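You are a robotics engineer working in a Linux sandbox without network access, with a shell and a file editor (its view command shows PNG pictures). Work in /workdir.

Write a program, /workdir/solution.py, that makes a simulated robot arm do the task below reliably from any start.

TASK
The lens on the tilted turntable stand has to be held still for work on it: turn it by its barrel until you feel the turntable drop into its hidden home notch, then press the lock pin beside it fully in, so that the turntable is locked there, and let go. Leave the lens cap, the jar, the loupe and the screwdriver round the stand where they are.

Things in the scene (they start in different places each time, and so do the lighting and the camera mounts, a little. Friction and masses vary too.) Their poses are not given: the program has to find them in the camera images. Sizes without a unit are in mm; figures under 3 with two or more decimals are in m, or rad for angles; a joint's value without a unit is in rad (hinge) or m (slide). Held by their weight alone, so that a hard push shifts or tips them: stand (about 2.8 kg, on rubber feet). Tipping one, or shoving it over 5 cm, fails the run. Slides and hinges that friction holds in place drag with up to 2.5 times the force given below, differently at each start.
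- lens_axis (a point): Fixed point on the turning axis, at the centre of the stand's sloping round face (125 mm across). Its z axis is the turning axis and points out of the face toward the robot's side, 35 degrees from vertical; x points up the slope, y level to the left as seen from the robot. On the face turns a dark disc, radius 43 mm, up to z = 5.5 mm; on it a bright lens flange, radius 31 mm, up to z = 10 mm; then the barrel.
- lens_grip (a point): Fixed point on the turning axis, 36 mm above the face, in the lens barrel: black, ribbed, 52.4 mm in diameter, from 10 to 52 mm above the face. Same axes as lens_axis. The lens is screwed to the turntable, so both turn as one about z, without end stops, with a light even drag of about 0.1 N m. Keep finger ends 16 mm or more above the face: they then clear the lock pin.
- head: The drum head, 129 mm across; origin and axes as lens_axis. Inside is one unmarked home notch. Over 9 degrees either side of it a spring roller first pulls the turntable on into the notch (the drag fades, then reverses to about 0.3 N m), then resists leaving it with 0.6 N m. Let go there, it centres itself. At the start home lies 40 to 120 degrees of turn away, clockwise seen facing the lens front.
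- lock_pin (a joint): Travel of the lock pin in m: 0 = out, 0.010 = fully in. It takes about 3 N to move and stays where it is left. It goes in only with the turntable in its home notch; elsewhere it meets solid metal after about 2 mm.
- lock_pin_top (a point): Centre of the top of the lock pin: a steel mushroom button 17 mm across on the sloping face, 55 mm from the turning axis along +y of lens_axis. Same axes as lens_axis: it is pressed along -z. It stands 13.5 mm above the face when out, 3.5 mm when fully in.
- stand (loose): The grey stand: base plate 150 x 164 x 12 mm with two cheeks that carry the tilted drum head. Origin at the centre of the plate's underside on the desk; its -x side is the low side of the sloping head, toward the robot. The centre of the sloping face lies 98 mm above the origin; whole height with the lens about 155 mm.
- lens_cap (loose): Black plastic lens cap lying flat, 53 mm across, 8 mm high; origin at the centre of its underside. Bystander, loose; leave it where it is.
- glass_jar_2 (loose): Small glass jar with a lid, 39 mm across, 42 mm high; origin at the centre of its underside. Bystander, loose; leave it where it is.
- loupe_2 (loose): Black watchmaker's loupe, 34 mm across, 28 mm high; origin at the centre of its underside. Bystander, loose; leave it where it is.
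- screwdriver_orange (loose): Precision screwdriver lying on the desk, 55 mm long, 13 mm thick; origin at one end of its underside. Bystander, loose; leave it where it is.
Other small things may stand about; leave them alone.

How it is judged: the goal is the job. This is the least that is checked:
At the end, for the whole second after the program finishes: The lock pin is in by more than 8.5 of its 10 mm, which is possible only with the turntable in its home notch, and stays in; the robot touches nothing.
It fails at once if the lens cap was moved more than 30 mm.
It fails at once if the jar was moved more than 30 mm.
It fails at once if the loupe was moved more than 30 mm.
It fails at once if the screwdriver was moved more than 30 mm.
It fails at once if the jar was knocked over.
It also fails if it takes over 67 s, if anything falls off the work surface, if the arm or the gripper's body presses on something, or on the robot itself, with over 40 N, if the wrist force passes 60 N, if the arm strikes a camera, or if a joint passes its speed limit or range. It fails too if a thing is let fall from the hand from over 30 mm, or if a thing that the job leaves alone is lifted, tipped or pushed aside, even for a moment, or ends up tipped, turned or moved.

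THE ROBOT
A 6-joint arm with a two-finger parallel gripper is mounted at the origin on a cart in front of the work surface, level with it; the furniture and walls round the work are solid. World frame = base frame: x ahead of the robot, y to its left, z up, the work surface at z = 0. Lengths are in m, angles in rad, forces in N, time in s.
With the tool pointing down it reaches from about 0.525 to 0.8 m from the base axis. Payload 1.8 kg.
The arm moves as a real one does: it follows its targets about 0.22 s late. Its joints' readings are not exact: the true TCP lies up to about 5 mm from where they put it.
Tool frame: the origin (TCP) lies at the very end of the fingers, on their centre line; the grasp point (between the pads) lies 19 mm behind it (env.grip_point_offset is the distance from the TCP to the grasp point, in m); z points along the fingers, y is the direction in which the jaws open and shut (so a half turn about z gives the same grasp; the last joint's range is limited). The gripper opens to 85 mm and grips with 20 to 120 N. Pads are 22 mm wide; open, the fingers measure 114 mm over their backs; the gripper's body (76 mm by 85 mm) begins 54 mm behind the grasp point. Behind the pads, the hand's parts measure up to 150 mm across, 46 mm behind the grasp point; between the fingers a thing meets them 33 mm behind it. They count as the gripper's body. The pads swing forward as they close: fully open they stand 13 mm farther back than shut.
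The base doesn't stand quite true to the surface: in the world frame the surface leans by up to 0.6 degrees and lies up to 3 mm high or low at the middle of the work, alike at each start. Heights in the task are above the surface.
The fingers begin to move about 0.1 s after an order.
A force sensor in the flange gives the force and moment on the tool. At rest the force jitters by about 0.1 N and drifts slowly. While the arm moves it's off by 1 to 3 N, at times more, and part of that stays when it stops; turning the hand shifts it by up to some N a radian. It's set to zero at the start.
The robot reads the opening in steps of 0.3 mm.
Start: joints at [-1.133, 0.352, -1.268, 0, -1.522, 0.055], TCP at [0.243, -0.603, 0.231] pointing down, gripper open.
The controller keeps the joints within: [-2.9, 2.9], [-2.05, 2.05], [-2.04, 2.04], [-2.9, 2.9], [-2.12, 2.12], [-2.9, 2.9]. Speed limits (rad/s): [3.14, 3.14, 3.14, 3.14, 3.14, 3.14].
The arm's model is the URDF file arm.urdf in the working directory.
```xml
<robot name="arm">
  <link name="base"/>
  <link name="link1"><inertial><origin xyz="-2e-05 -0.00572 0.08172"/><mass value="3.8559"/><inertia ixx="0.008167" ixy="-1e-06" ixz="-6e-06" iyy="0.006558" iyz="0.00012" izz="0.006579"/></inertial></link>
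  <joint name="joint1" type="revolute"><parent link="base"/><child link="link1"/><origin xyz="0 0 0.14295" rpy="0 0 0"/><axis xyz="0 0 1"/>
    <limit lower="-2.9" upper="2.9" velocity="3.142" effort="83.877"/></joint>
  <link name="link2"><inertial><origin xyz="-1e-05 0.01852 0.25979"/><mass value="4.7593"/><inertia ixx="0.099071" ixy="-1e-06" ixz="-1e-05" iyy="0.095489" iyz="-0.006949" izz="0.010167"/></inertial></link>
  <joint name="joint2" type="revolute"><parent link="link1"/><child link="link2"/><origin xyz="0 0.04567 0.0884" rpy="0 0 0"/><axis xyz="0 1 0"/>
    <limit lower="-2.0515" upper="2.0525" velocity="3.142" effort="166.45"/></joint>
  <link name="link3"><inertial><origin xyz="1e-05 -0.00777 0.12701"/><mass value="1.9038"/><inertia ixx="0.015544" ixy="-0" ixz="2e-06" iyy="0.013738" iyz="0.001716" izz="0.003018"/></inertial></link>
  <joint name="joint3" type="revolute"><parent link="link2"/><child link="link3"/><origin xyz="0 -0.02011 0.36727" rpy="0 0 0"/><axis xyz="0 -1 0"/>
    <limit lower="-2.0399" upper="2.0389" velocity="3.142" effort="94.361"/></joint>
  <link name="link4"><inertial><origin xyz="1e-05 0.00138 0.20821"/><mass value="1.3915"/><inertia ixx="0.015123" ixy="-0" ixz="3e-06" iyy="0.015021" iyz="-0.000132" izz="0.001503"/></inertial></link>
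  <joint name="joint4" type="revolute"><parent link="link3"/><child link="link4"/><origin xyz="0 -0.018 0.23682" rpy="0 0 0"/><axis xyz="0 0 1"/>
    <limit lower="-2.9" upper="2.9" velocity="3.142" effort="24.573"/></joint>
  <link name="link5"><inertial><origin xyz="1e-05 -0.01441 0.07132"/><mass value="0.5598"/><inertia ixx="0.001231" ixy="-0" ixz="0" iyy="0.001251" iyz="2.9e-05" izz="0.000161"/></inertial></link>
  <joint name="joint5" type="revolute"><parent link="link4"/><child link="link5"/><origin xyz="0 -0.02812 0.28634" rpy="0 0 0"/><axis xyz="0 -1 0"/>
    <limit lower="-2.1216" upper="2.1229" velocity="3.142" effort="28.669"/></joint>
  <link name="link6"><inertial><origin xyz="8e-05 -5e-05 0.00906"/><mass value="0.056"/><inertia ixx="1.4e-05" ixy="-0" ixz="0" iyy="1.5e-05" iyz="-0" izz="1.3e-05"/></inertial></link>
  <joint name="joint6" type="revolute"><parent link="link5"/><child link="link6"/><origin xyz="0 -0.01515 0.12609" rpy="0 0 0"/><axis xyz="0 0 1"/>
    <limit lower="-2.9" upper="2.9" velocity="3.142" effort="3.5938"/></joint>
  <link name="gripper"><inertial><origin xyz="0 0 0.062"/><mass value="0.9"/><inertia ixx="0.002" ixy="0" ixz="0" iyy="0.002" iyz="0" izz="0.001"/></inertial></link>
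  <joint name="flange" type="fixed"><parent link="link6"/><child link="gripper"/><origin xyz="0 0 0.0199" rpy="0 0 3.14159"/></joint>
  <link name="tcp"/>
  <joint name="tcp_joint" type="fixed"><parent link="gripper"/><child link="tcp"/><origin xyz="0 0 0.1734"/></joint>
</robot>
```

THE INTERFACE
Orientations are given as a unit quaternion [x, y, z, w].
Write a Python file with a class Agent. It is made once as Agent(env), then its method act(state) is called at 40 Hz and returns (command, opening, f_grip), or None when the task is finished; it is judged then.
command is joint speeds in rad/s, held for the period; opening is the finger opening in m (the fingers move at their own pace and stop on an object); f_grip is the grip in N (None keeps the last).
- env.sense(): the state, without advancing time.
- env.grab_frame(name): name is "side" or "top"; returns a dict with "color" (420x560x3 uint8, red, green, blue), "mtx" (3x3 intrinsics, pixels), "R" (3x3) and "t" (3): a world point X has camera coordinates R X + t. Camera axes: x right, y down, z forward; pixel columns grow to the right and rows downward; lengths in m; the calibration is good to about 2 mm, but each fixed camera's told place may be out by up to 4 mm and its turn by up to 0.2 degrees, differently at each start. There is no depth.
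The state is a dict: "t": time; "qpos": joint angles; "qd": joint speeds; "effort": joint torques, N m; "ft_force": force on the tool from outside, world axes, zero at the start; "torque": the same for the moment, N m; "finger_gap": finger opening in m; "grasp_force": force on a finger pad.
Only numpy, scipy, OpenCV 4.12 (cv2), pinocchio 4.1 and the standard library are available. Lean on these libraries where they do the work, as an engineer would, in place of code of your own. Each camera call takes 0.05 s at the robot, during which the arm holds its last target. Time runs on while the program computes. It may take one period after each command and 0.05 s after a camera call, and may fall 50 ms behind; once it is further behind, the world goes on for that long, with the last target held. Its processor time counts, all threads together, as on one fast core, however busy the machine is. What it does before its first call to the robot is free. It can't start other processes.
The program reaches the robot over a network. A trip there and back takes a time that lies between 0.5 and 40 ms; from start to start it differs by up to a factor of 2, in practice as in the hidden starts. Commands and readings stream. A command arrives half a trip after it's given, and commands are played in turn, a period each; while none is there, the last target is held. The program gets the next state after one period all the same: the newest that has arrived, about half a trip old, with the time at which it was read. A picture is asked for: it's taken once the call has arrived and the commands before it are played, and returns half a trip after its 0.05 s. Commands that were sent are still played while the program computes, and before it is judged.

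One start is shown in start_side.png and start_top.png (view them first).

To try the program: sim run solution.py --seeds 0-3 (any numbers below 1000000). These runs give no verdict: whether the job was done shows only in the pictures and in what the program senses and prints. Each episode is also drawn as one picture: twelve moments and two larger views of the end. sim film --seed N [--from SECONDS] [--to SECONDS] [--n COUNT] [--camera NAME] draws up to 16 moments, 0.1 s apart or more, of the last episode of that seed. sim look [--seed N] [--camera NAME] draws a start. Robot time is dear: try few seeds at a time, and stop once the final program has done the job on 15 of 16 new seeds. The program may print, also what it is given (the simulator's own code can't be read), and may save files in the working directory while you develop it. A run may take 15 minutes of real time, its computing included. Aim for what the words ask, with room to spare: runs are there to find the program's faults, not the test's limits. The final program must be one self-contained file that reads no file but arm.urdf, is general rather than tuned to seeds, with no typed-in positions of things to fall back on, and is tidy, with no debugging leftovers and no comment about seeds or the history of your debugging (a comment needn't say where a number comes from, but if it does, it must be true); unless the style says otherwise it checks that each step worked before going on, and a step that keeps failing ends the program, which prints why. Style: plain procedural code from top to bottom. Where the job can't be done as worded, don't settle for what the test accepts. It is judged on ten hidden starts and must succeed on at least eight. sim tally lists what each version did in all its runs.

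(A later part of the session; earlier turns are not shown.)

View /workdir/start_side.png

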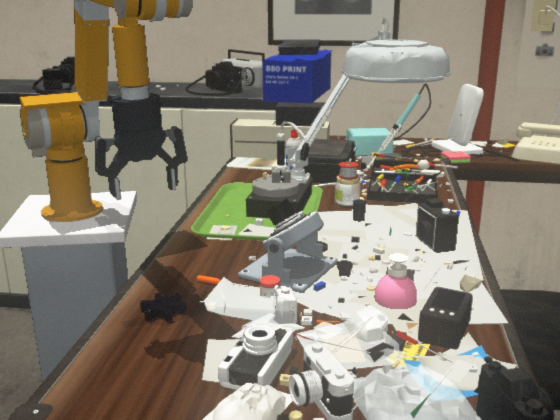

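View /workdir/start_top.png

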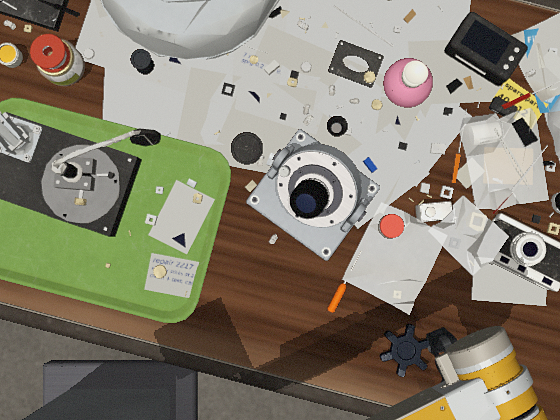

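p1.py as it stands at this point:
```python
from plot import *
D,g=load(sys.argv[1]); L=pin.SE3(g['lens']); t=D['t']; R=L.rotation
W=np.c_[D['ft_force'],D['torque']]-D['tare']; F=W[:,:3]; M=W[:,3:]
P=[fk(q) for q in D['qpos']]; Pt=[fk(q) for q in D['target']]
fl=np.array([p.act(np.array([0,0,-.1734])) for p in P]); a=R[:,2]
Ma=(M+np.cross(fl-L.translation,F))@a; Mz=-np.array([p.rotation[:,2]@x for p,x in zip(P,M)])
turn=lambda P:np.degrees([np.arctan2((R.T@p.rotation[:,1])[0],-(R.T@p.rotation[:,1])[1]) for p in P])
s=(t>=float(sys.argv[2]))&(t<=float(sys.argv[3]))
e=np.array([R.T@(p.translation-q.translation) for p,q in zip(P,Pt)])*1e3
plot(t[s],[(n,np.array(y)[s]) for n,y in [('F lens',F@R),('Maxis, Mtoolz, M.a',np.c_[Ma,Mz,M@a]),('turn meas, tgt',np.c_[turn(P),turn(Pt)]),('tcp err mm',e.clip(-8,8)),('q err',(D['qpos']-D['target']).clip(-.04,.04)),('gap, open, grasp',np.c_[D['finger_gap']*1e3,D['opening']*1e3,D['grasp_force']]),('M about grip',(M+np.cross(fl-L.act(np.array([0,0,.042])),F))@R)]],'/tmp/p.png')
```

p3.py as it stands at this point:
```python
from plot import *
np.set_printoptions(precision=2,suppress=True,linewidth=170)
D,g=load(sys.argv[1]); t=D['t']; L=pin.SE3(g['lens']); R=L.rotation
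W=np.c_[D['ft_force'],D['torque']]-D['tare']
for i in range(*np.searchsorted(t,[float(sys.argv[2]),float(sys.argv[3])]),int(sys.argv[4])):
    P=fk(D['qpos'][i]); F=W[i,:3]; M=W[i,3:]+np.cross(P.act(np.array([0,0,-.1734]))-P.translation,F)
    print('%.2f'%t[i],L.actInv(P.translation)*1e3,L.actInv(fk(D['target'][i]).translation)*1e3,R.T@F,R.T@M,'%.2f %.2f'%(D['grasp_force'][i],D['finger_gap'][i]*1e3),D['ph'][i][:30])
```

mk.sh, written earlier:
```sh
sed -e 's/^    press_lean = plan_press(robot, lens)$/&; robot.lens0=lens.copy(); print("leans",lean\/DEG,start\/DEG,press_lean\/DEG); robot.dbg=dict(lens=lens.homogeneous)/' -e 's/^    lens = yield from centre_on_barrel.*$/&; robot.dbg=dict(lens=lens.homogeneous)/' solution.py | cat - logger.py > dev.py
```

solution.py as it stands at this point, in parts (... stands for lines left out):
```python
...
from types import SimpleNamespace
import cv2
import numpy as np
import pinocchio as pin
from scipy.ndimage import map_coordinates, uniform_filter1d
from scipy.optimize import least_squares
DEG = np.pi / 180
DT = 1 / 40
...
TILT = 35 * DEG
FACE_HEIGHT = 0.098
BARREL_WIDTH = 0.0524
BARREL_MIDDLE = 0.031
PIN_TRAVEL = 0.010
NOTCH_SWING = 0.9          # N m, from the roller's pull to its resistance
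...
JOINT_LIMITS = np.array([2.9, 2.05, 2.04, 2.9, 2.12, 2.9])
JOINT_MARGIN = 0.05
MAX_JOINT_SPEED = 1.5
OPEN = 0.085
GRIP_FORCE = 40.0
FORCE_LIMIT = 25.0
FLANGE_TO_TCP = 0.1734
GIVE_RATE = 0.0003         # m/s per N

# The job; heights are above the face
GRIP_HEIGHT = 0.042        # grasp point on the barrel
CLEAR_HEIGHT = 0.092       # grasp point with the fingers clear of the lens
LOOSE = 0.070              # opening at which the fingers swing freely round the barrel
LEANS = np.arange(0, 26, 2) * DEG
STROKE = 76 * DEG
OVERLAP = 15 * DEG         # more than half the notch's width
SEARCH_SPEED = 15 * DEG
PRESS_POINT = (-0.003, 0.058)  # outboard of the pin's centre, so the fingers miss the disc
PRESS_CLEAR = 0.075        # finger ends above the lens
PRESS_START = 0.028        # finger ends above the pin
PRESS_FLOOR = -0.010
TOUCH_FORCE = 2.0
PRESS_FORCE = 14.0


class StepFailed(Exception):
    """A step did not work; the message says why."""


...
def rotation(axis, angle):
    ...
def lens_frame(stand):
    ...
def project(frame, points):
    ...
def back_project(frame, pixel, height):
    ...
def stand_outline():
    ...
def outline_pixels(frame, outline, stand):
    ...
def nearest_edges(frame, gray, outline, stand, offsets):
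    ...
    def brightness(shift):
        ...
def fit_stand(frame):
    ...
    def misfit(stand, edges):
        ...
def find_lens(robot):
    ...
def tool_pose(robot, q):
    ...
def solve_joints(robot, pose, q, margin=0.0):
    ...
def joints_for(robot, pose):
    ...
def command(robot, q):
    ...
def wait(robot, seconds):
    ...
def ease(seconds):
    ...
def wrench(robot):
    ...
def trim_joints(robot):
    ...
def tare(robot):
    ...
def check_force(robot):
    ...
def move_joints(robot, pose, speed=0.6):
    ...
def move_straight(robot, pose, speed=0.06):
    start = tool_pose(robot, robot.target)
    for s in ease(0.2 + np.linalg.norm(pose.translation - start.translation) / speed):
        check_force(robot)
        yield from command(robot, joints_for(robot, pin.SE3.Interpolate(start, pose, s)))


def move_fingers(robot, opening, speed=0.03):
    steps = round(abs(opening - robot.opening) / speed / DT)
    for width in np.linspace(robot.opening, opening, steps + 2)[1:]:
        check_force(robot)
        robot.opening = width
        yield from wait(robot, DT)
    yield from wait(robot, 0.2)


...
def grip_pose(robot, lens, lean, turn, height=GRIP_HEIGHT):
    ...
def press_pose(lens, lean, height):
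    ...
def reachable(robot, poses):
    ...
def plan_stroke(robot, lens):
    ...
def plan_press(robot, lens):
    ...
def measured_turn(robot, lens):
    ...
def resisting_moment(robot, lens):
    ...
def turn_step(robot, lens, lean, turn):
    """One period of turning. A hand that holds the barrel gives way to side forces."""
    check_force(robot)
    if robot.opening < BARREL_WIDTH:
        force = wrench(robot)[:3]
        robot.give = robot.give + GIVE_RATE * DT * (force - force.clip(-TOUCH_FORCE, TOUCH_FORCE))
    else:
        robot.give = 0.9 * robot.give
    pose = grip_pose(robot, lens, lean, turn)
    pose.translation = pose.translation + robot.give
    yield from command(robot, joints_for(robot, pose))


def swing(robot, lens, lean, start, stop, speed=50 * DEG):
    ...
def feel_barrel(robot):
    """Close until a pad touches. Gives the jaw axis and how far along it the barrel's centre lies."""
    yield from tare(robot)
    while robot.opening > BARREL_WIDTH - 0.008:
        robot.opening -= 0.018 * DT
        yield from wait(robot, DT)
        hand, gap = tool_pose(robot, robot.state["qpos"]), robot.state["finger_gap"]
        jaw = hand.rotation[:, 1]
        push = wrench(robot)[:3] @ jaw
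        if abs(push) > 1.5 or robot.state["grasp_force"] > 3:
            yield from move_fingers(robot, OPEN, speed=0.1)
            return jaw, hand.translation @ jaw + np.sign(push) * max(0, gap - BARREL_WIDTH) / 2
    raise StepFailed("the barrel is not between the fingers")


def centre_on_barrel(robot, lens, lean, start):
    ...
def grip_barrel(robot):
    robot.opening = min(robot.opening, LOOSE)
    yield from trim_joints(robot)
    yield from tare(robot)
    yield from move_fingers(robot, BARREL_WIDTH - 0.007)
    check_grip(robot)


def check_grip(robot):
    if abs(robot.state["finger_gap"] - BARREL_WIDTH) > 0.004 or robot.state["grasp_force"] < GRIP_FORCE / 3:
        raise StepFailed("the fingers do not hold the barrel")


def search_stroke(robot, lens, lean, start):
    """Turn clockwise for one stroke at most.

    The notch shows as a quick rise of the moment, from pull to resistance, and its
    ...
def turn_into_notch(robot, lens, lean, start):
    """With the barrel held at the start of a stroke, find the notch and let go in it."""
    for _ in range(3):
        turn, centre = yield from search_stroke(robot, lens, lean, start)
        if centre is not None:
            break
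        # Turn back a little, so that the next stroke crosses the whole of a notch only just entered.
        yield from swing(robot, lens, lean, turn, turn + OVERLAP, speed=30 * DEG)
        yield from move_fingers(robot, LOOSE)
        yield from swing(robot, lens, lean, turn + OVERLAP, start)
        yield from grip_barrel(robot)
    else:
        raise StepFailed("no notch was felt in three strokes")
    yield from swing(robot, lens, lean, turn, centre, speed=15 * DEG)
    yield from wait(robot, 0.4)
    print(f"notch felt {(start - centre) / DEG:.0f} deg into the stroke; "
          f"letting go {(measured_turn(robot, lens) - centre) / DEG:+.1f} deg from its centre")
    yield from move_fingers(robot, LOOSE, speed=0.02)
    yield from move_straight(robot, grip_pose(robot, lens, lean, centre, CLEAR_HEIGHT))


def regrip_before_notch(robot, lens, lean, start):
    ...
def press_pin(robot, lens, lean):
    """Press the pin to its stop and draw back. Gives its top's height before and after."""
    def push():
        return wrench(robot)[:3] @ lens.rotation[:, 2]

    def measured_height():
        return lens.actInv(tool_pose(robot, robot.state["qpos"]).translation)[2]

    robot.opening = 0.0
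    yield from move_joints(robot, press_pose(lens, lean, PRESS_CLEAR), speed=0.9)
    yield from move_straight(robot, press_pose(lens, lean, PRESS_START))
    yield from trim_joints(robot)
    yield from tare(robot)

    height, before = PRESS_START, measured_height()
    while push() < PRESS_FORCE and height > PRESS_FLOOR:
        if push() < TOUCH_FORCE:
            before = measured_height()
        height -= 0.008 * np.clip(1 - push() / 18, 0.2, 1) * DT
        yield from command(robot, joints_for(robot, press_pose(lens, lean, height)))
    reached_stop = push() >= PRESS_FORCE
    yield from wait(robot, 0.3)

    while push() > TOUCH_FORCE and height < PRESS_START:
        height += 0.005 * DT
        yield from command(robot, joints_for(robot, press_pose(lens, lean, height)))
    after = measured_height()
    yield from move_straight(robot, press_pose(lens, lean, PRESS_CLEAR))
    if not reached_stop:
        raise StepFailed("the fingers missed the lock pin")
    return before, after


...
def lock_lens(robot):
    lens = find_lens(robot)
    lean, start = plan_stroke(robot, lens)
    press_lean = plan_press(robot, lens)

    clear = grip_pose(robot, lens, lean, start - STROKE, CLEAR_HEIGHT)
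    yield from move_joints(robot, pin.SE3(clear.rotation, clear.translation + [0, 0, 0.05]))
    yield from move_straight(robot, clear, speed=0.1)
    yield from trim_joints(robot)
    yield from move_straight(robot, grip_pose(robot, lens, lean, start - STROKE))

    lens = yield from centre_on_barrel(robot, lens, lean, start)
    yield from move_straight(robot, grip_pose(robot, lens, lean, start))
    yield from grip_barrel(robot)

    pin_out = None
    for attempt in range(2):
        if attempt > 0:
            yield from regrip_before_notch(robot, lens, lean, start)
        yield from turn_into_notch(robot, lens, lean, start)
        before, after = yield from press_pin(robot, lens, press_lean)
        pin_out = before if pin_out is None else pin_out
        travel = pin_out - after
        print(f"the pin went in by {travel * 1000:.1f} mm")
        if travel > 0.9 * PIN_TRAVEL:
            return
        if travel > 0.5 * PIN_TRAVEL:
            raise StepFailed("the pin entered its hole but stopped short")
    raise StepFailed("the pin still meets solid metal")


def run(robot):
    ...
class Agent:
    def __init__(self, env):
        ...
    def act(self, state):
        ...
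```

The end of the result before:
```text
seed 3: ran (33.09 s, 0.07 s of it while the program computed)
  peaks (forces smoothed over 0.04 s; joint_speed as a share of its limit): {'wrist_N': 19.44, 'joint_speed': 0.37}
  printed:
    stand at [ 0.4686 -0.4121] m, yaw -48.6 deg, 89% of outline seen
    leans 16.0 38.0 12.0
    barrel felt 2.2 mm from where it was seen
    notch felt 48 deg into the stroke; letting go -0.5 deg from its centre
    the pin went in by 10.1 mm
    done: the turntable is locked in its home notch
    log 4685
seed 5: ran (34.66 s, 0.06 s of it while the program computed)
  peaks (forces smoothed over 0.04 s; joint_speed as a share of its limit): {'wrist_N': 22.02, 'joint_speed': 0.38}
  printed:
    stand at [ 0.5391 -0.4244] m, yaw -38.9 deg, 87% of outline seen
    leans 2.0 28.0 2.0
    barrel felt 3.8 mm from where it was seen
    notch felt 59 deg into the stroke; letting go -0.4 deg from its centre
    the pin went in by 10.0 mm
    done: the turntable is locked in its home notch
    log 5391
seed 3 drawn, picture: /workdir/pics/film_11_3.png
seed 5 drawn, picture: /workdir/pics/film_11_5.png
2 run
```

```bash
cd /workdir; python3 p1.py 4685 0 60; cp /tmp/p.png /tmp/pa.png; python3 p1.py 5391 0 60; python3 p3.py 5391 27.5 33 4
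```

View /tmp/pa.png

View /tmp/p.png

View /workdir/pics/film_11_5.png

```text
27.51 [-3.23 58.28 22.04] [-3.   58.   20.43] [ 0.15 -0.07  0.2 ] [-0.01  0.03  0.01] 0.00 0.00 lock_lens/press_pin/command
27.61 [-3.17 58.18 21.26] [-3.   58.   19.64] [ 0.08 -0.22 -0.24] [0.02 0.02 0.01] 0.00 0.00 lock_lens/press_pin/command
27.71 [-3.11 58.07 20.47] [-3.   58.   18.85] [-0.07 -0.29  0.07] [ 0.06 -0.   -0.  ] 0.00 0.00 lock_lens/press_pin/command
27.81 [-3.09 58.01 19.68] [-3.   58.   18.05] [-0.2  -0.23 -0.44] [ 0.02 -0.01 -0.01] 0.00 0.00 lock_lens/press_pin/command
27.91 [-3.08 57.97 18.88] [-3.   58.   17.25] [-0.11 -0.16 -0.13] [ 0.01 -0.01 -0.  ] 0.00 0.00 lock_lens/press_pin/command
28.01 [-3.06 57.95 18.09] [-3.   58.   16.45] [ 0.24 -0.16  0.15] [0.01 0.03 0.  ] 0.00 0.00 lock_lens/press_pin/command
28.11 [-3.06 57.95 17.3 ] [-3.   58.   15.67] [ 0.09 -0.14 -0.16] [0.01 0.02 0.01] 0.00 0.00 lock_lens/press_pin/command
28.21 [-3.06 57.95 16.5 ] [-3.   58.   14.87] [-0.23  0.03  0.1 ] [-0.01 -0.03  0.  ] 0.06 0.00 lock_lens/press_pin/command
28.31 [-2.91 57.98 16.14] [-3.   58.   14.28] [-1.72  0.13  5.96] [-0.06  0.02 -0.  ] 3.18 -0.00 lock_lens/press_pin/command
28.41 [-2.91 57.99 15.41] [-3.   58.   13.76] [-1.39 -0.06  6.28] [-0.04  0.06  0.01] 3.19 -0.00 lock_lens/press_pin/command
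28.51 [-2.9  57.98 14.75] [-3.   58.   13.24] [-1.63 -0.36  6.53] [-0.01  0.02  0.01] 3.18 -0.00 lock_lens/press_pin/command
28.61 [-2.91 57.98 14.16] [-3.   58.   12.74] [-1.6  -0.34  6.65] [-0.    0.04 -0.  ] 3.18 -0.00 lock_lens/press_pin/command
28.71 [-2.91 57.98 13.62] [-3.   58.   12.23] [-1.76 -0.41  6.56] [ 0.01 -0.01  0.01] 3.18 -0.00 lock_lens/press_pin/command
28.81 [-2.9  57.98 13.1 ] [-3.   58.   11.74] [-1.7  -0.42  6.79] [0.01 0.01 0.02] 3.18 -0.00 lock_lens/press_pin/command
28.91 [-2.9  57.99 12.59] [-3.   58.   11.21] [-1.69 -0.37  6.34] [0.   0.03 0.  ] 3.18 -0.00 lock_lens/press_pin/command
29.01 [-2.9  57.99 12.08] [-3.  58.  10.7] [-1.81 -0.08  6.29] [-0.03 -0.   -0.01] 3.18 -0.00 lock_lens/press_pin/command
29.11 [-2.9  57.99 11.57] [-3.   58.   10.17] [-1.88 -0.45  6.07] [ 0.02 -0.03 -0.01] 3.18 -0.00 lock_lens/press_pin/command
29.21 [-2.9  57.98 11.05] [-3.   58.    9.65] [-1.4   0.08  6.3 ] [-0.07  0.07  0.02] 3.18 -0.00 lock_lens/press_pin/command
29.31 [-2.9  57.99 10.52] [-3.   58.    9.14] [-1.74 -0.16  6.57] [-0.01 -0.01 -0.01] 3.18 -0.00 lock_lens/press_pin/command
29.41 [-2.9  57.98 10.  ] [-3.   58.    8.63] [-1.71 -0.35  6.34] [0.   0.02 0.  ] 3.18 -0.00 lock_lens/press_pin/command
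29.51 [-2.9  57.99  9.49] [-3.   58.    8.12] [-1.73  0.13  6.49] [-0.06 -0.01  0.01] 3.18 -0.00 lock_lens/press_pin/command
29.61 [-2.89 57.99  8.98] [-3.  58.   7.6] [-1.71 -0.57  6.5 ] [ 0.05  0.01 -0.02] 3.18 -0.00 lock_lens/press_pin/command
29.71 [-2.89 57.98  8.46] [-3.   58.    7.08] [-1.76 -0.53  6.64] [ 0.03 -0.01  0.01] 3.18 -0.00 lock_lens/press_pin/command
29.81 [-2.89 57.99  7.95] [-3.   58.    6.58] [-2.1  -0.7   6.77] [ 0.04 -0.06  0.01] 3.18 -0.00 lock_lens/press_pin/command
29.91 [-2.88 57.99  7.44] [-3.   58.    6.08] [-1.47 -0.75  6.9 ] [0.05 0.04 0.02] 3.18 -0.00 lock_lens/press_pin/command
30.01 [-2.89 57.99  6.93] [-3.   58.    5.57] [-1.21 -0.36  6.54] [0.01 0.08 0.02] 3.18 -0.00 lock_lens/press_pin/command
30.11 [-2.89 57.99  6.42] [-3.   58.    5.07] [-1.71 -0.04  6.88] [-0.03  0.01  0.01] 3.18 -0.00 lock_lens/press_pin/command
30.21 [-2.81 58.    6.12] [-3.   58.    4.65] [-2.59 -0.19 10.92] [-0.05  0.07 -0.01] 5.47 -0.00 lock_lens/press_pin/command
30.31 [-2.74 58.02  5.99] [-3.   58.    4.54] [-4.27 -0.41 15.8 ] [-0.07  0.08 -0.01] 7.84 -0.00 lock_lens/press_pin/wait/comma
30.41 [-2.69 58.04  5.92] [-3.   58.    4.54] [-5.44 -0.69 18.95] [-0.06  0.06 -0.01] 9.44 -0.00 lock_lens/press_pin/wait/comma
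30.51 [-2.67 58.04  5.88] [-3.   58.    4.54] [-5.86 -0.62 20.45] [-0.1   0.1  -0.02] 10.17 -0.00 lock_lens/press_pin/wait/comma
30.61 [-2.66 58.05  5.87] [-3.   58.    4.79] [-5.92 -0.65 20.97] [-0.1   0.12 -0.  ] 10.48 -0.00 lock_lens/press_pin/command
30.71 [-2.66 58.04  5.86] [-3.   58.    5.29] [-5.95 -0.7  21.  ] [-0.09  0.12 -0.03] 10.50 -0.00 lock_lens/press_pin/command
30.81 [-2.65 58.04  5.87] [-3.   58.    5.79] [-5.94 -0.54 21.07] [-0.12  0.12  0.  ] 10.51 -0.00 lock_lens/press_pin/command
30.91 [-2.66 58.04  5.86] [-3.   58.    6.29] [-5.82 -0.73 21.1 ] [-0.09  0.16 -0.02] 10.51 -0.00 lock_lens/press_pin/command
31.01 [-2.65 58.05  5.86] [-3.   58.    6.79] [-5.77 -0.82 21.14] [-0.07  0.15 -0.01] 10.51 -0.00 lock_lens/press_pin/command
31.11 [-2.66 58.05  5.89] [-3.   58.    7.29] [-5.97 -0.92 19.66] [-0.1   0.11 -0.01] 9.78 -0.00 lock_lens/press_pin/command
31.21 [-2.66 58.06  5.96] [-3.   58.    7.79] [-6.04 -1.39 15.99] [-0.07  0.09 -0.02] 7.93 -0.00 lock_lens/press_pin/command
31.31 [-2.68 58.05  6.05] [-3.   58.    8.29] [-4.78 -1.1  11.44] [-0.09  0.14  0.01] 5.73 -0.00 lock_lens/press_pin/command
31.41 [-2.7  58.04  6.14] [-3.   58.    8.79] [-4.61 -0.7   7.4 ] [-0.08  0.06  0.  ] 3.81 -0.00 lock_lens/press_pin/command
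31.51 [-2.72 58.05  6.27] [-3.   58.    9.29] [-3.59 -0.78  3.49] [-0.    0.02 -0.02] 1.88 -0.00 lock_lens/press_pin/command
31.61 [-1.01 57.38  7.13] [-3.   58.    9.96] [ 0.54 -0.35 -0.31] [ 0.05  0.05 -0.02] 0.00 -0.00 lock_lens/press_pin/move_strai
31.71 [-0.83 57.89  8.18] [-3.   58.   12.31] [-0.23 -0.17 -1.01] [ 0.02 -0.04  0.  ] 0.00 -0.00 lock_lens/press_pin/move_strai
31.81 [-1.55 57.51  9.55] [-3.  58.  16.4] [-0.2  -0.26 -0.59] [ 0.02 -0.04 -0.  ] 0.00 -0.00 lock_lens/press_pin/move_strai
31.91 [-2.02 56.95 11.96] [-3.   58.   21.99] [ 0.26 -0.08 -0.62] [ 0.    0.04 -0.  ] 0.00 -0.00 lock_lens/press_pin/move_strai
32.01 [-2.23 56.61 15.74] [-3.   58.   28.75] [ 0.64 -0.29 -0.8 ] [0.07 0.1  0.  ] 0.00 -0.00 lock_lens/press_pin/move_strai
32.11 [-2.42 56.84 20.84] [-3.  58.  36.3] [-0.82 -0.22 -0.96] [ 0.04 -0.17  0.02] 0.00 -0.00 lock_lens/press_pin/move_strai
32.21 [-2.51 57.22 27.1 ] [-3.   58.   44.19] [ 0.06  1.01 -1.2 ] [-0.15  0.02  0.02] 0.00 -0.00 lock_lens/press_pin/move_strai
32.31 [-2.55 57.51 34.17] [-3.   58.   51.96] [-0.04  1.25 -0.42] [-0.23 -0.01  0.01] 0.00 -0.00 lock_lens/press_pin/move_strai
32.41 [-2.58 57.7  41.66] [-3.   58.   59.17] [-0.2  -0.46 -1.19] [ 0.06 -0.05  0.  ] 0.00 -0.00 lock_lens/press_pin/move_strai
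32.51 [-2.59 57.81 49.16] [-3.  58.  65.4] [ 0.35 -0.18 -0.76] [0.04 0.04 0.  ] 0.00 -0.00 lock_lens/press_pin/move_strai
32.61 [-2.6  57.88 56.24] [-3.   58.   70.27] [ 0.63  0.32 -0.7 ] [-0.07  0.1   0.01] 0.00 -0.00 lock_lens/press_pin/move_strai
32.71 [-2.65 58.02 62.49] [-3.   58.   73.52] [-0.68 -0.18 -0.92] [ 0.02 -0.12  0.  ] 0.00 -0.00 lock_lens/press_pin/move_strai
32.81 [-2.74 58.16 67.54] [-3.   58.   74.94] [ 0.13  0.62 -1.01] [-0.09  0.01  0.  ] 0.00 -0.00 lock_lens/press_pin/move_strai
32.91 [-2.71 57.95 71.12] [-3. 58. 75.] [ 0.06  0.05 -1.16] [ 0.02 -0.01  0.03] 0.00 -0.00 wait/command
```

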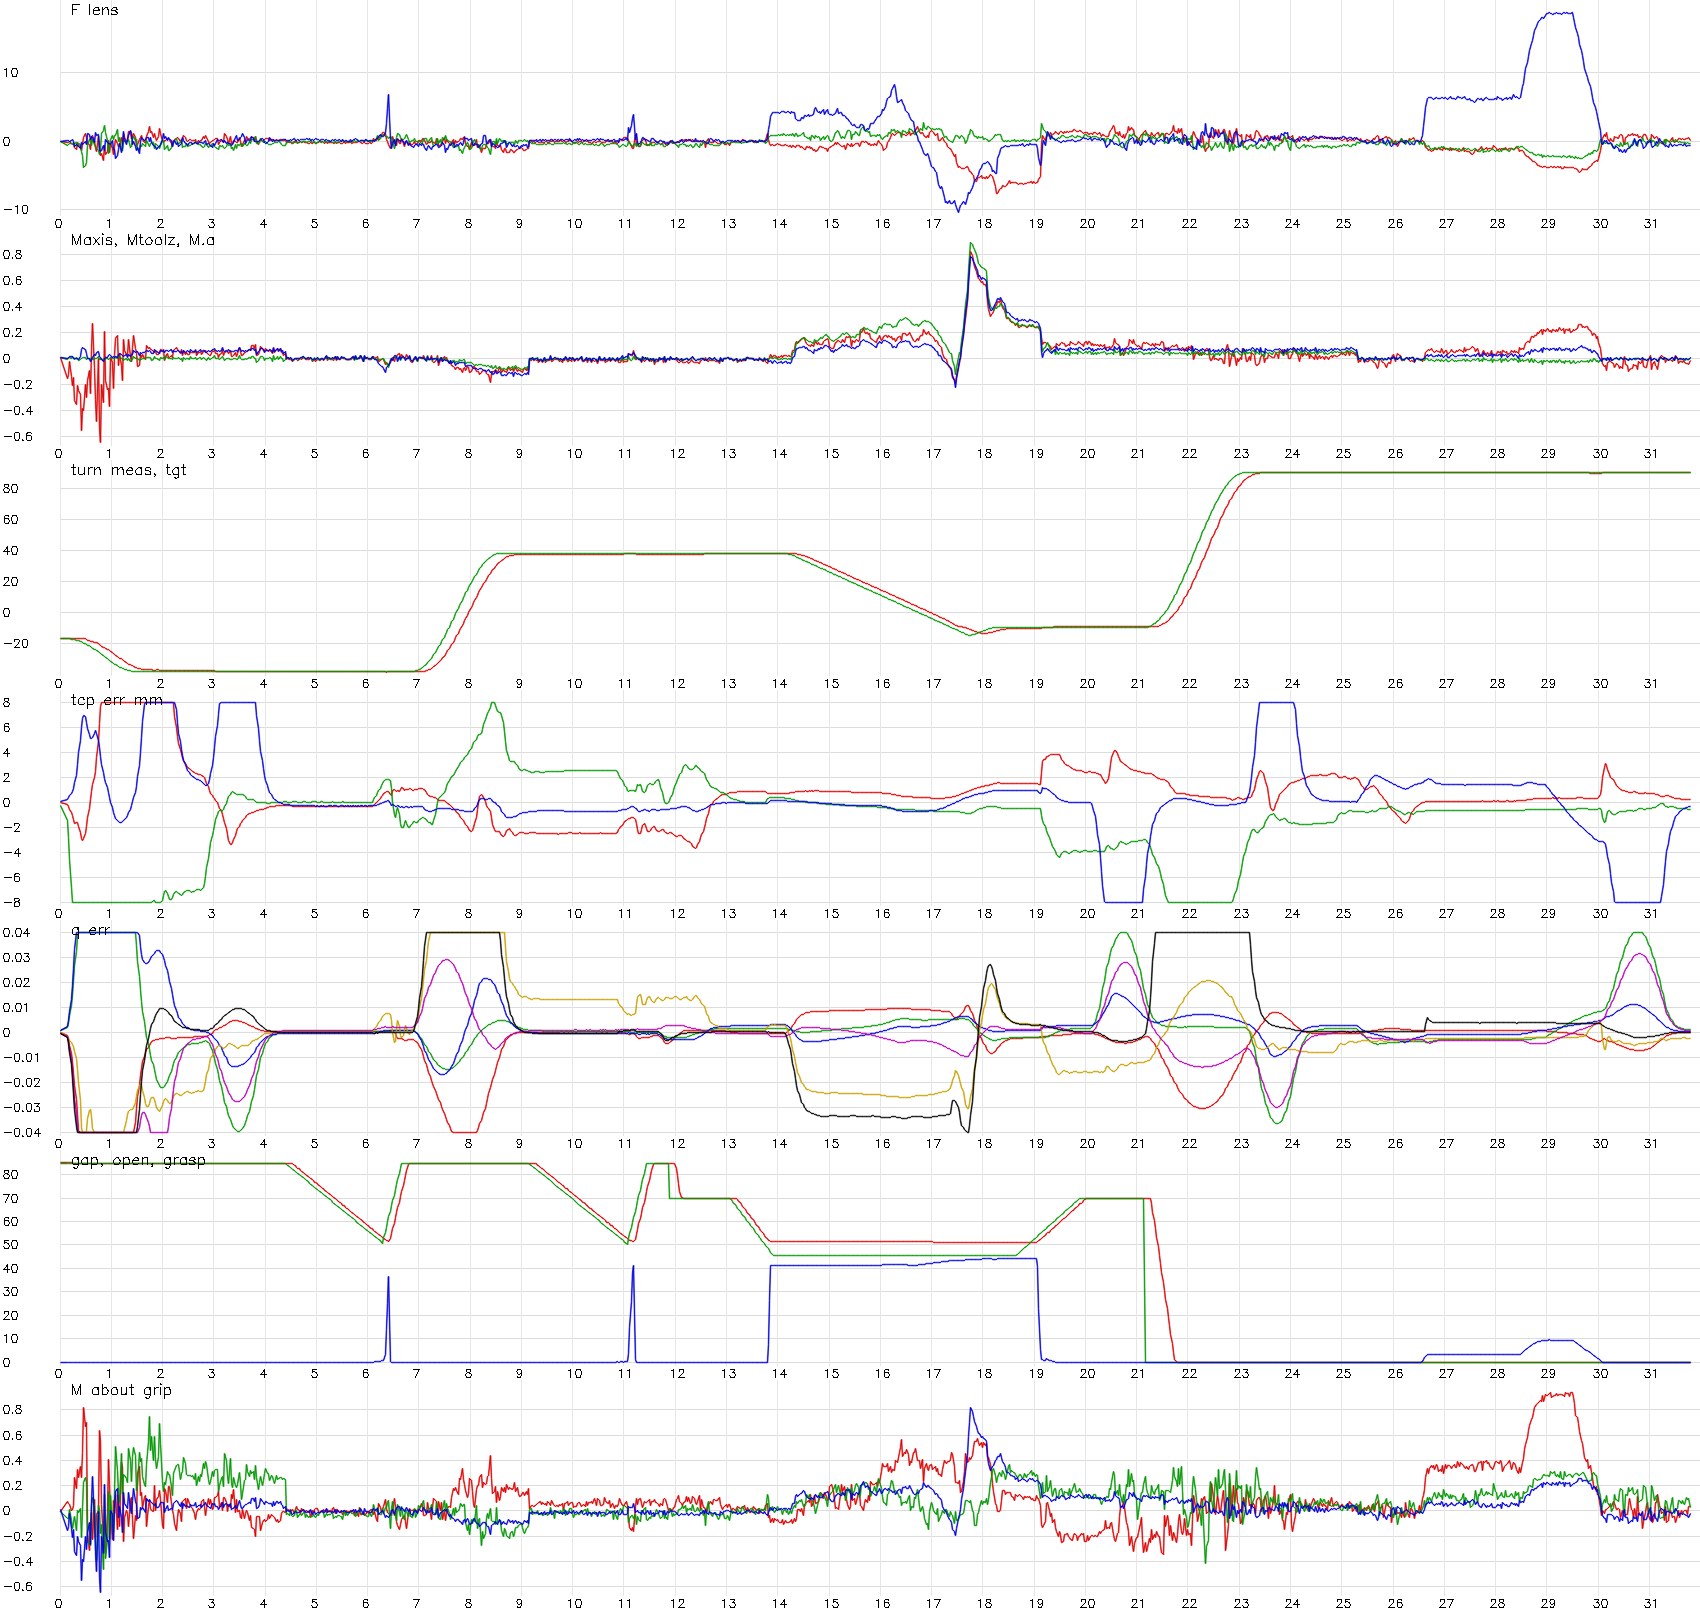

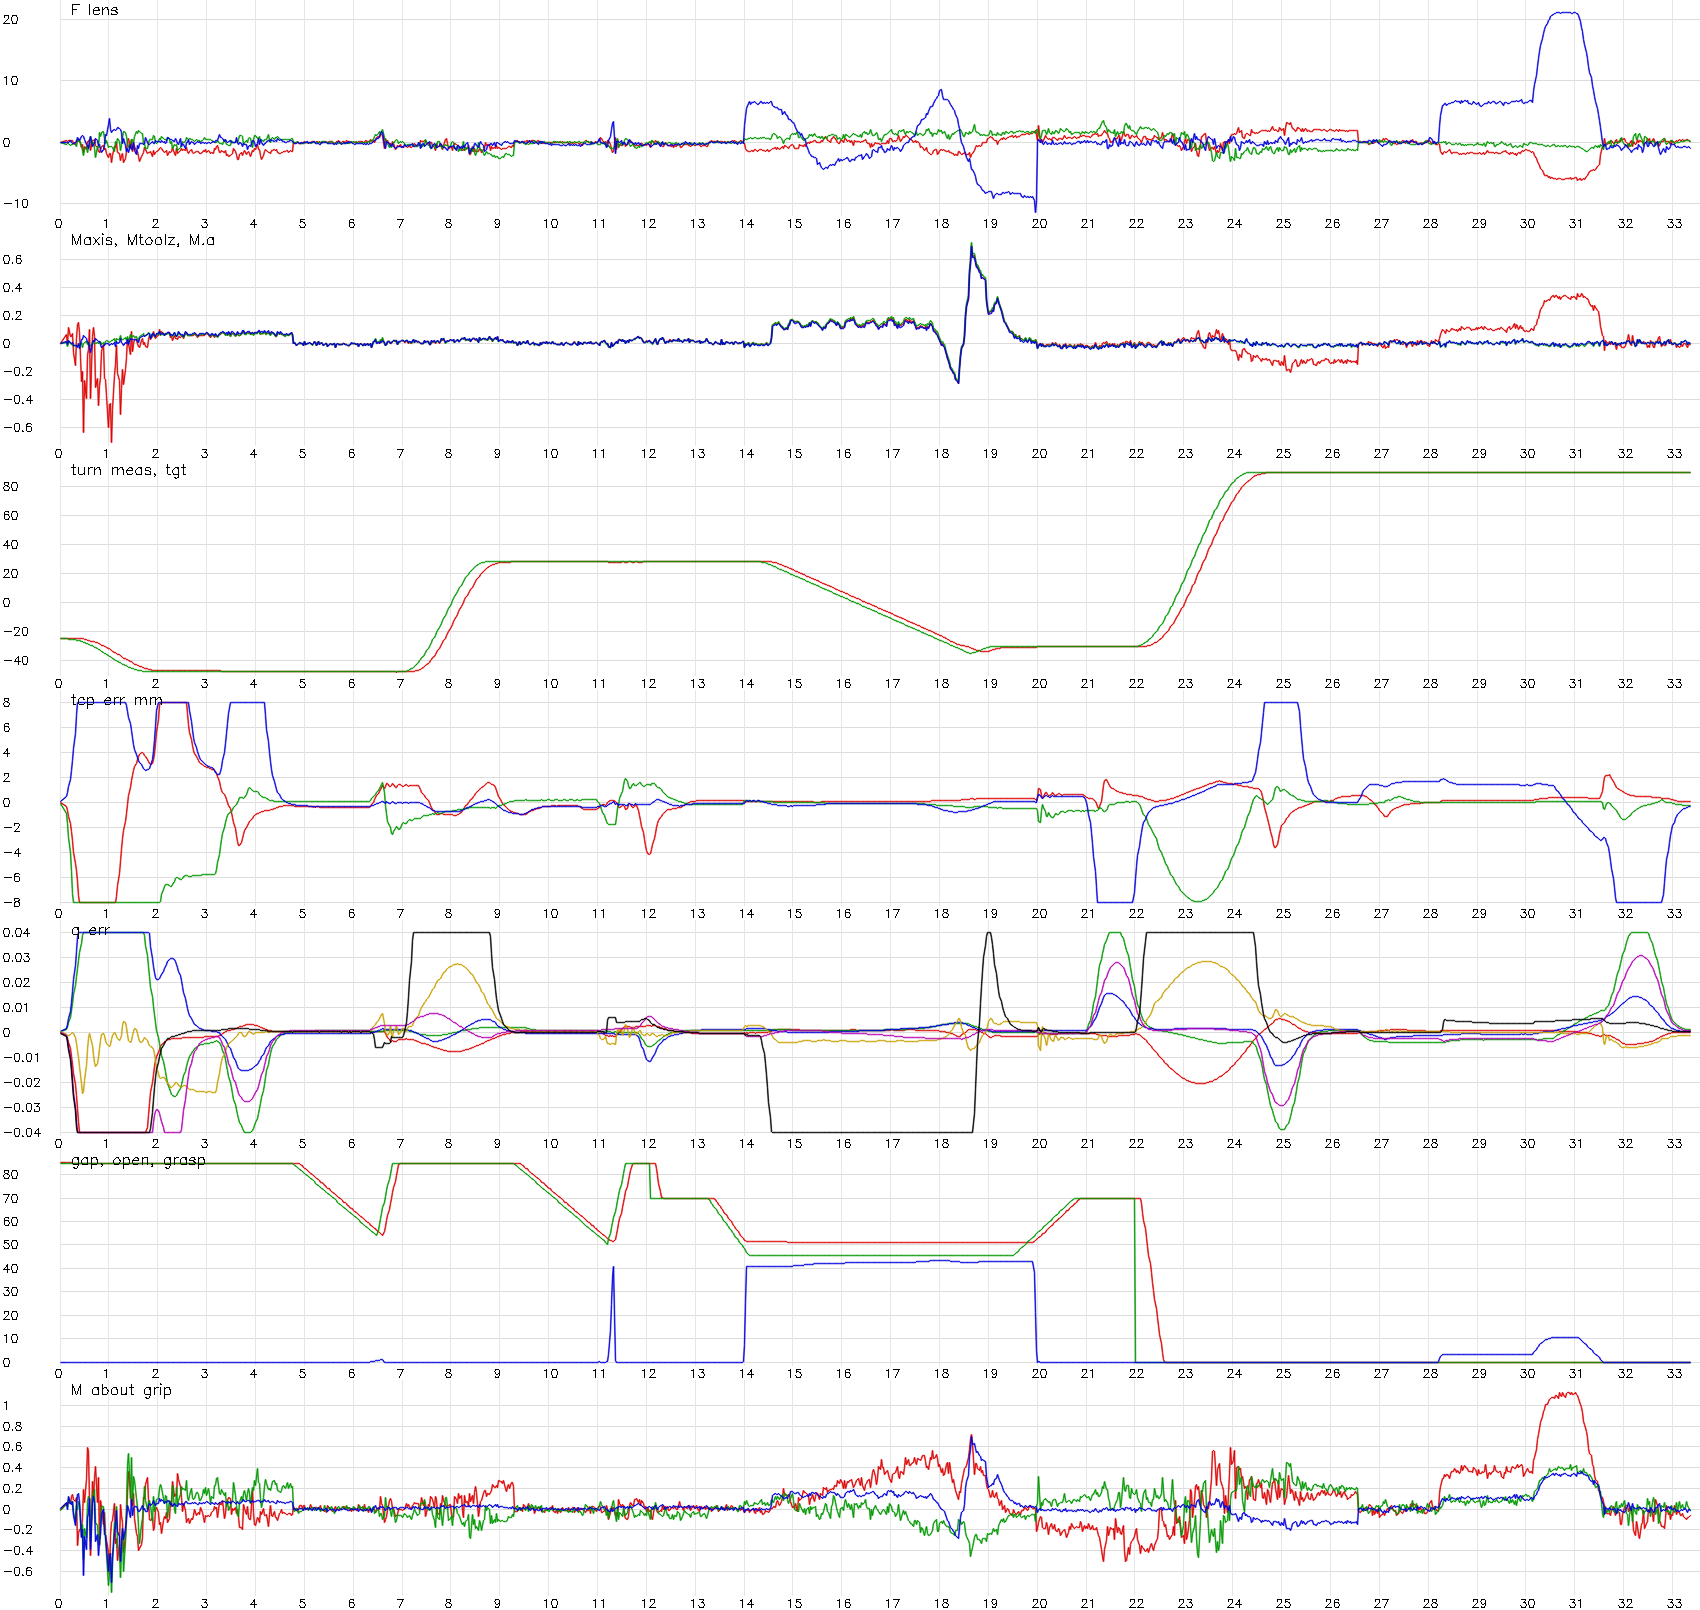

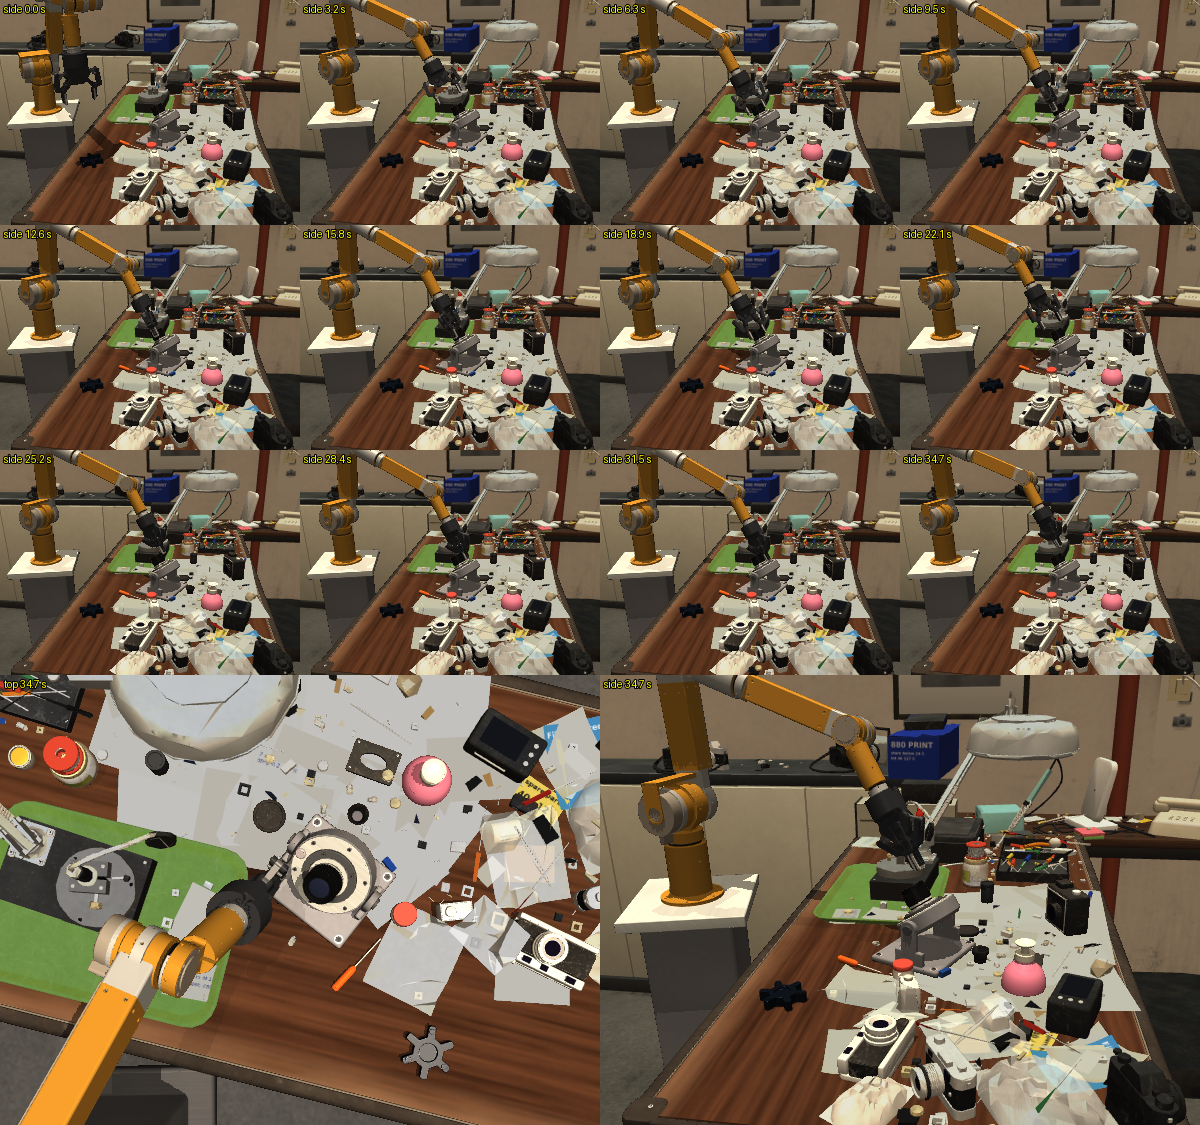

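```bash
cd /workdir; python3 - <<'E'
s=open('solution.py').read()
def rep(a,b):
    global s
    assert s.count(a)==1,a
    s=s.replace(a,b)
rep("LOOSE = 0.070              # opening at which the fingers swing freely round the barrel\n","")
rep("CLEAR_HEIGHT = 0.092 ","CLEAR_HEIGHT = 0.096 ")
rep("PRESS_CLEAR = 0.075","PRESS_CLEAR = 0.078")
rep("PRESS_FORCE = 14.0","PRESS_FORCE = 13.0")
rep("np.clip(1 - push() / 18, 0.2, 1)","np.clip(1 - push() / PRESS_FORCE, 0.2, 1)")
rep("gives way to side forces","gives way to forces")
rep("""    robot.opening = min(robot.opening, LOOSE)
    yield from trim_joints(robot)
    yield from tare(robot)
    yield from move_fingers(robot, BARREL_WIDTH - 0.007)
    check_grip(robot)
""","""    yield from trim_joints(robot)
    robot.opening, robot.give = BARREL_WIDTH + 0.015, np.zeros(3)
    yield from tare(robot)
    yield from move_fingers(robot, BARREL_WIDTH - 0.007, speed=0.03)
    check_grip(robot)


def release_barrel(robot):
    yield from move_fingers(robot, BARREL_WIDTH + 0.004, speed=0.02)
    yield from move_fingers(robot, OPEN, speed=0.1)
""")
rep("def move_fingers(robot, opening, speed=0.03):","def move_fingers(robot, opening, speed):")
rep("        yield from move_fingers(robot, LOOSE)\n","        yield from release_barrel(robot)\n")
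rep("    yield from move_fingers(robot, LOOSE, speed=0.02)\n","    yield from release_barrel(robot)\n")
rep("""        check_grip(robot)
        moments.append""","""        check_grip(robot)
        if start - turn < 6 * DEG:  # the drag is still building up
            continue
        moments.append""")
rep('''"""Close until a pad touches. Gives the jaw axis and how far along it the barrel's centre lies."""''','''"""Close until a pad touches. Gives the jaw axis, and where along it the barrel's centre lies."""''')
open('solution.py','w').write(s)
E
sed -i 's|solution.py \| cat|-e "s/^        travel = pin_out - after/\&; print(\\"pin top\\",before,robot.state[\\"t\\"])/" solution.py \| cat|' mk.sh; sh mk.sh; sim run dev.py --seeds 0,1,2,4
python3 - <<'E'
s=open('dev.py').read()
s=s.replace("    yield from swing(robot, lens, lean, turn, centre, speed=15 * DEG)","    if not hasattr(robot,'faulted'): robot.faulted=1; centre-=13*DEG\n    yield from swing(robot, lens, lean, turn, centre, speed=15 * DEG)")
open('fault.py','w').write(s)
E
sim run fault.py --seeds 7
```

```text
seed 0: ran (45.4 s, 0.05 s of it while the program computed)
  peaks (forces smoothed over 0.04 s; joint_speed as a share of its limit): {'wrist_N': 17.17, 'joint_speed': 0.37}
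  printed:
    stand at [ 0.5205 -0.4049] m, yaw -68.5 deg, 89% of outline seen
    leans 2.0 48.0 0.0
    barrel felt 3.4 mm from where it was seen
    notch felt 45 deg into the stroke; letting go -0.6 deg from its centre
    pin top 0.017124611627694776 43.6
    the pin went in by 10.0 mm
    done: the turntable is locked in its home notch
    log 5205
seed 1: ran (35.31 s, 0.06 s of it while the program computed)
  peaks (forces smoothed over 0.04 s; joint_speed as a share of its limit): {'wrist_N': 16.41, 'joint_speed': 0.37}
  printed:
    stand at [ 0.4919 -0.3963] m, yaw -62.4 deg, 91% of outline seen
    leans 12.0 58.00000000000001 4.0
    barrel felt 7.4 mm from where it was seen
    notch felt 72 deg into the stroke; letting go -0.6 deg from its centre
    pin top 0.014090133227876998 33.5083
    the pin went in by 10.1 mm
    done: the turntable is locked in its home notch
    log 4919
seed 2: ran (42.61 s, 0.06 s of it while the program computed)
  peaks (forces smoothed over 0.04 s; joint_speed as a share of its limit): {'wrist_N': 17.1, 'joint_speed': 0.31}
  printed:
    stand at [ 0.4872 -0.4011] m, yaw -65.4 deg, 79% of outline seen
    leans 10.0 67.99999999999999 2.0
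    barrel felt 4.4 mm from where it was seen
    notch felt 27 deg into the stroke; letting go -0.4 deg from its centre
    pin top 0.016900294649440047 40.8083
    the pin went in by 10.0 mm
    done: the turntable is locked in its home notch
    log 4872
seed 4: ran (44.88 s, 0.06 s of it while the program computed)
  peaks (forces smoothed over 0.04 s; joint_speed as a share of its limit): {'wrist_N': 16.81, 'joint_speed': 0.36}
  printed:
    stand at [ 0.5411 -0.3818] m, yaw -66.5 deg, 75% of outline seen
    leans 2.0 38.0 0.0
    barrel felt 6.9 mm from where it was seen
    notch felt 27 deg into the stroke; letting go -0.1 deg from its centre
    pin top 0.0161151071204937 43.0833
    the pin went in by 10.1 mm
    done: the turntable is locked in its home notch
    log 5411
seed 0 drawn, picture: /workdir/pics/film_15_0.png
seed 1 drawn, picture: /workdir/pics/film_15_1.png
seed 2 drawn, picture: /workdir/pics/film_15_2.png
seed 4 drawn, picture: /workdir/pics/film_15_4.png
4 run
seed 7: ran (61.52 s, 0.07 s of it while the program computed)
  peaks (forces smoothed over 0.04 s; joint_speed as a share of its limit): {'wrist_N': 19.18, 'joint_speed': 0.36}
  printed:
    stand at [ 0.5175 -0.4264] m, yaw -50.9 deg, 84% of outline seen
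    leans 6.0 38.0 2.0
    barrel felt 2.9 mm from where it was seen
    notch felt 29 deg into the stroke; letting go +0.3 deg from its centre
    pin top 0.017295865873847086 39.2667
    the pin went in by 2.7 mm
    notch felt 12 deg into the stroke; letting go -0.2 deg from its centre
    pin top 0.014888761440055465 59.7167
    the pin went in by 10.0 mm
    done: the turntable is locked in its home notch
    log 5174
seed 7 drawn, picture: /workdir/pics/film_16_7.png
1 run
```

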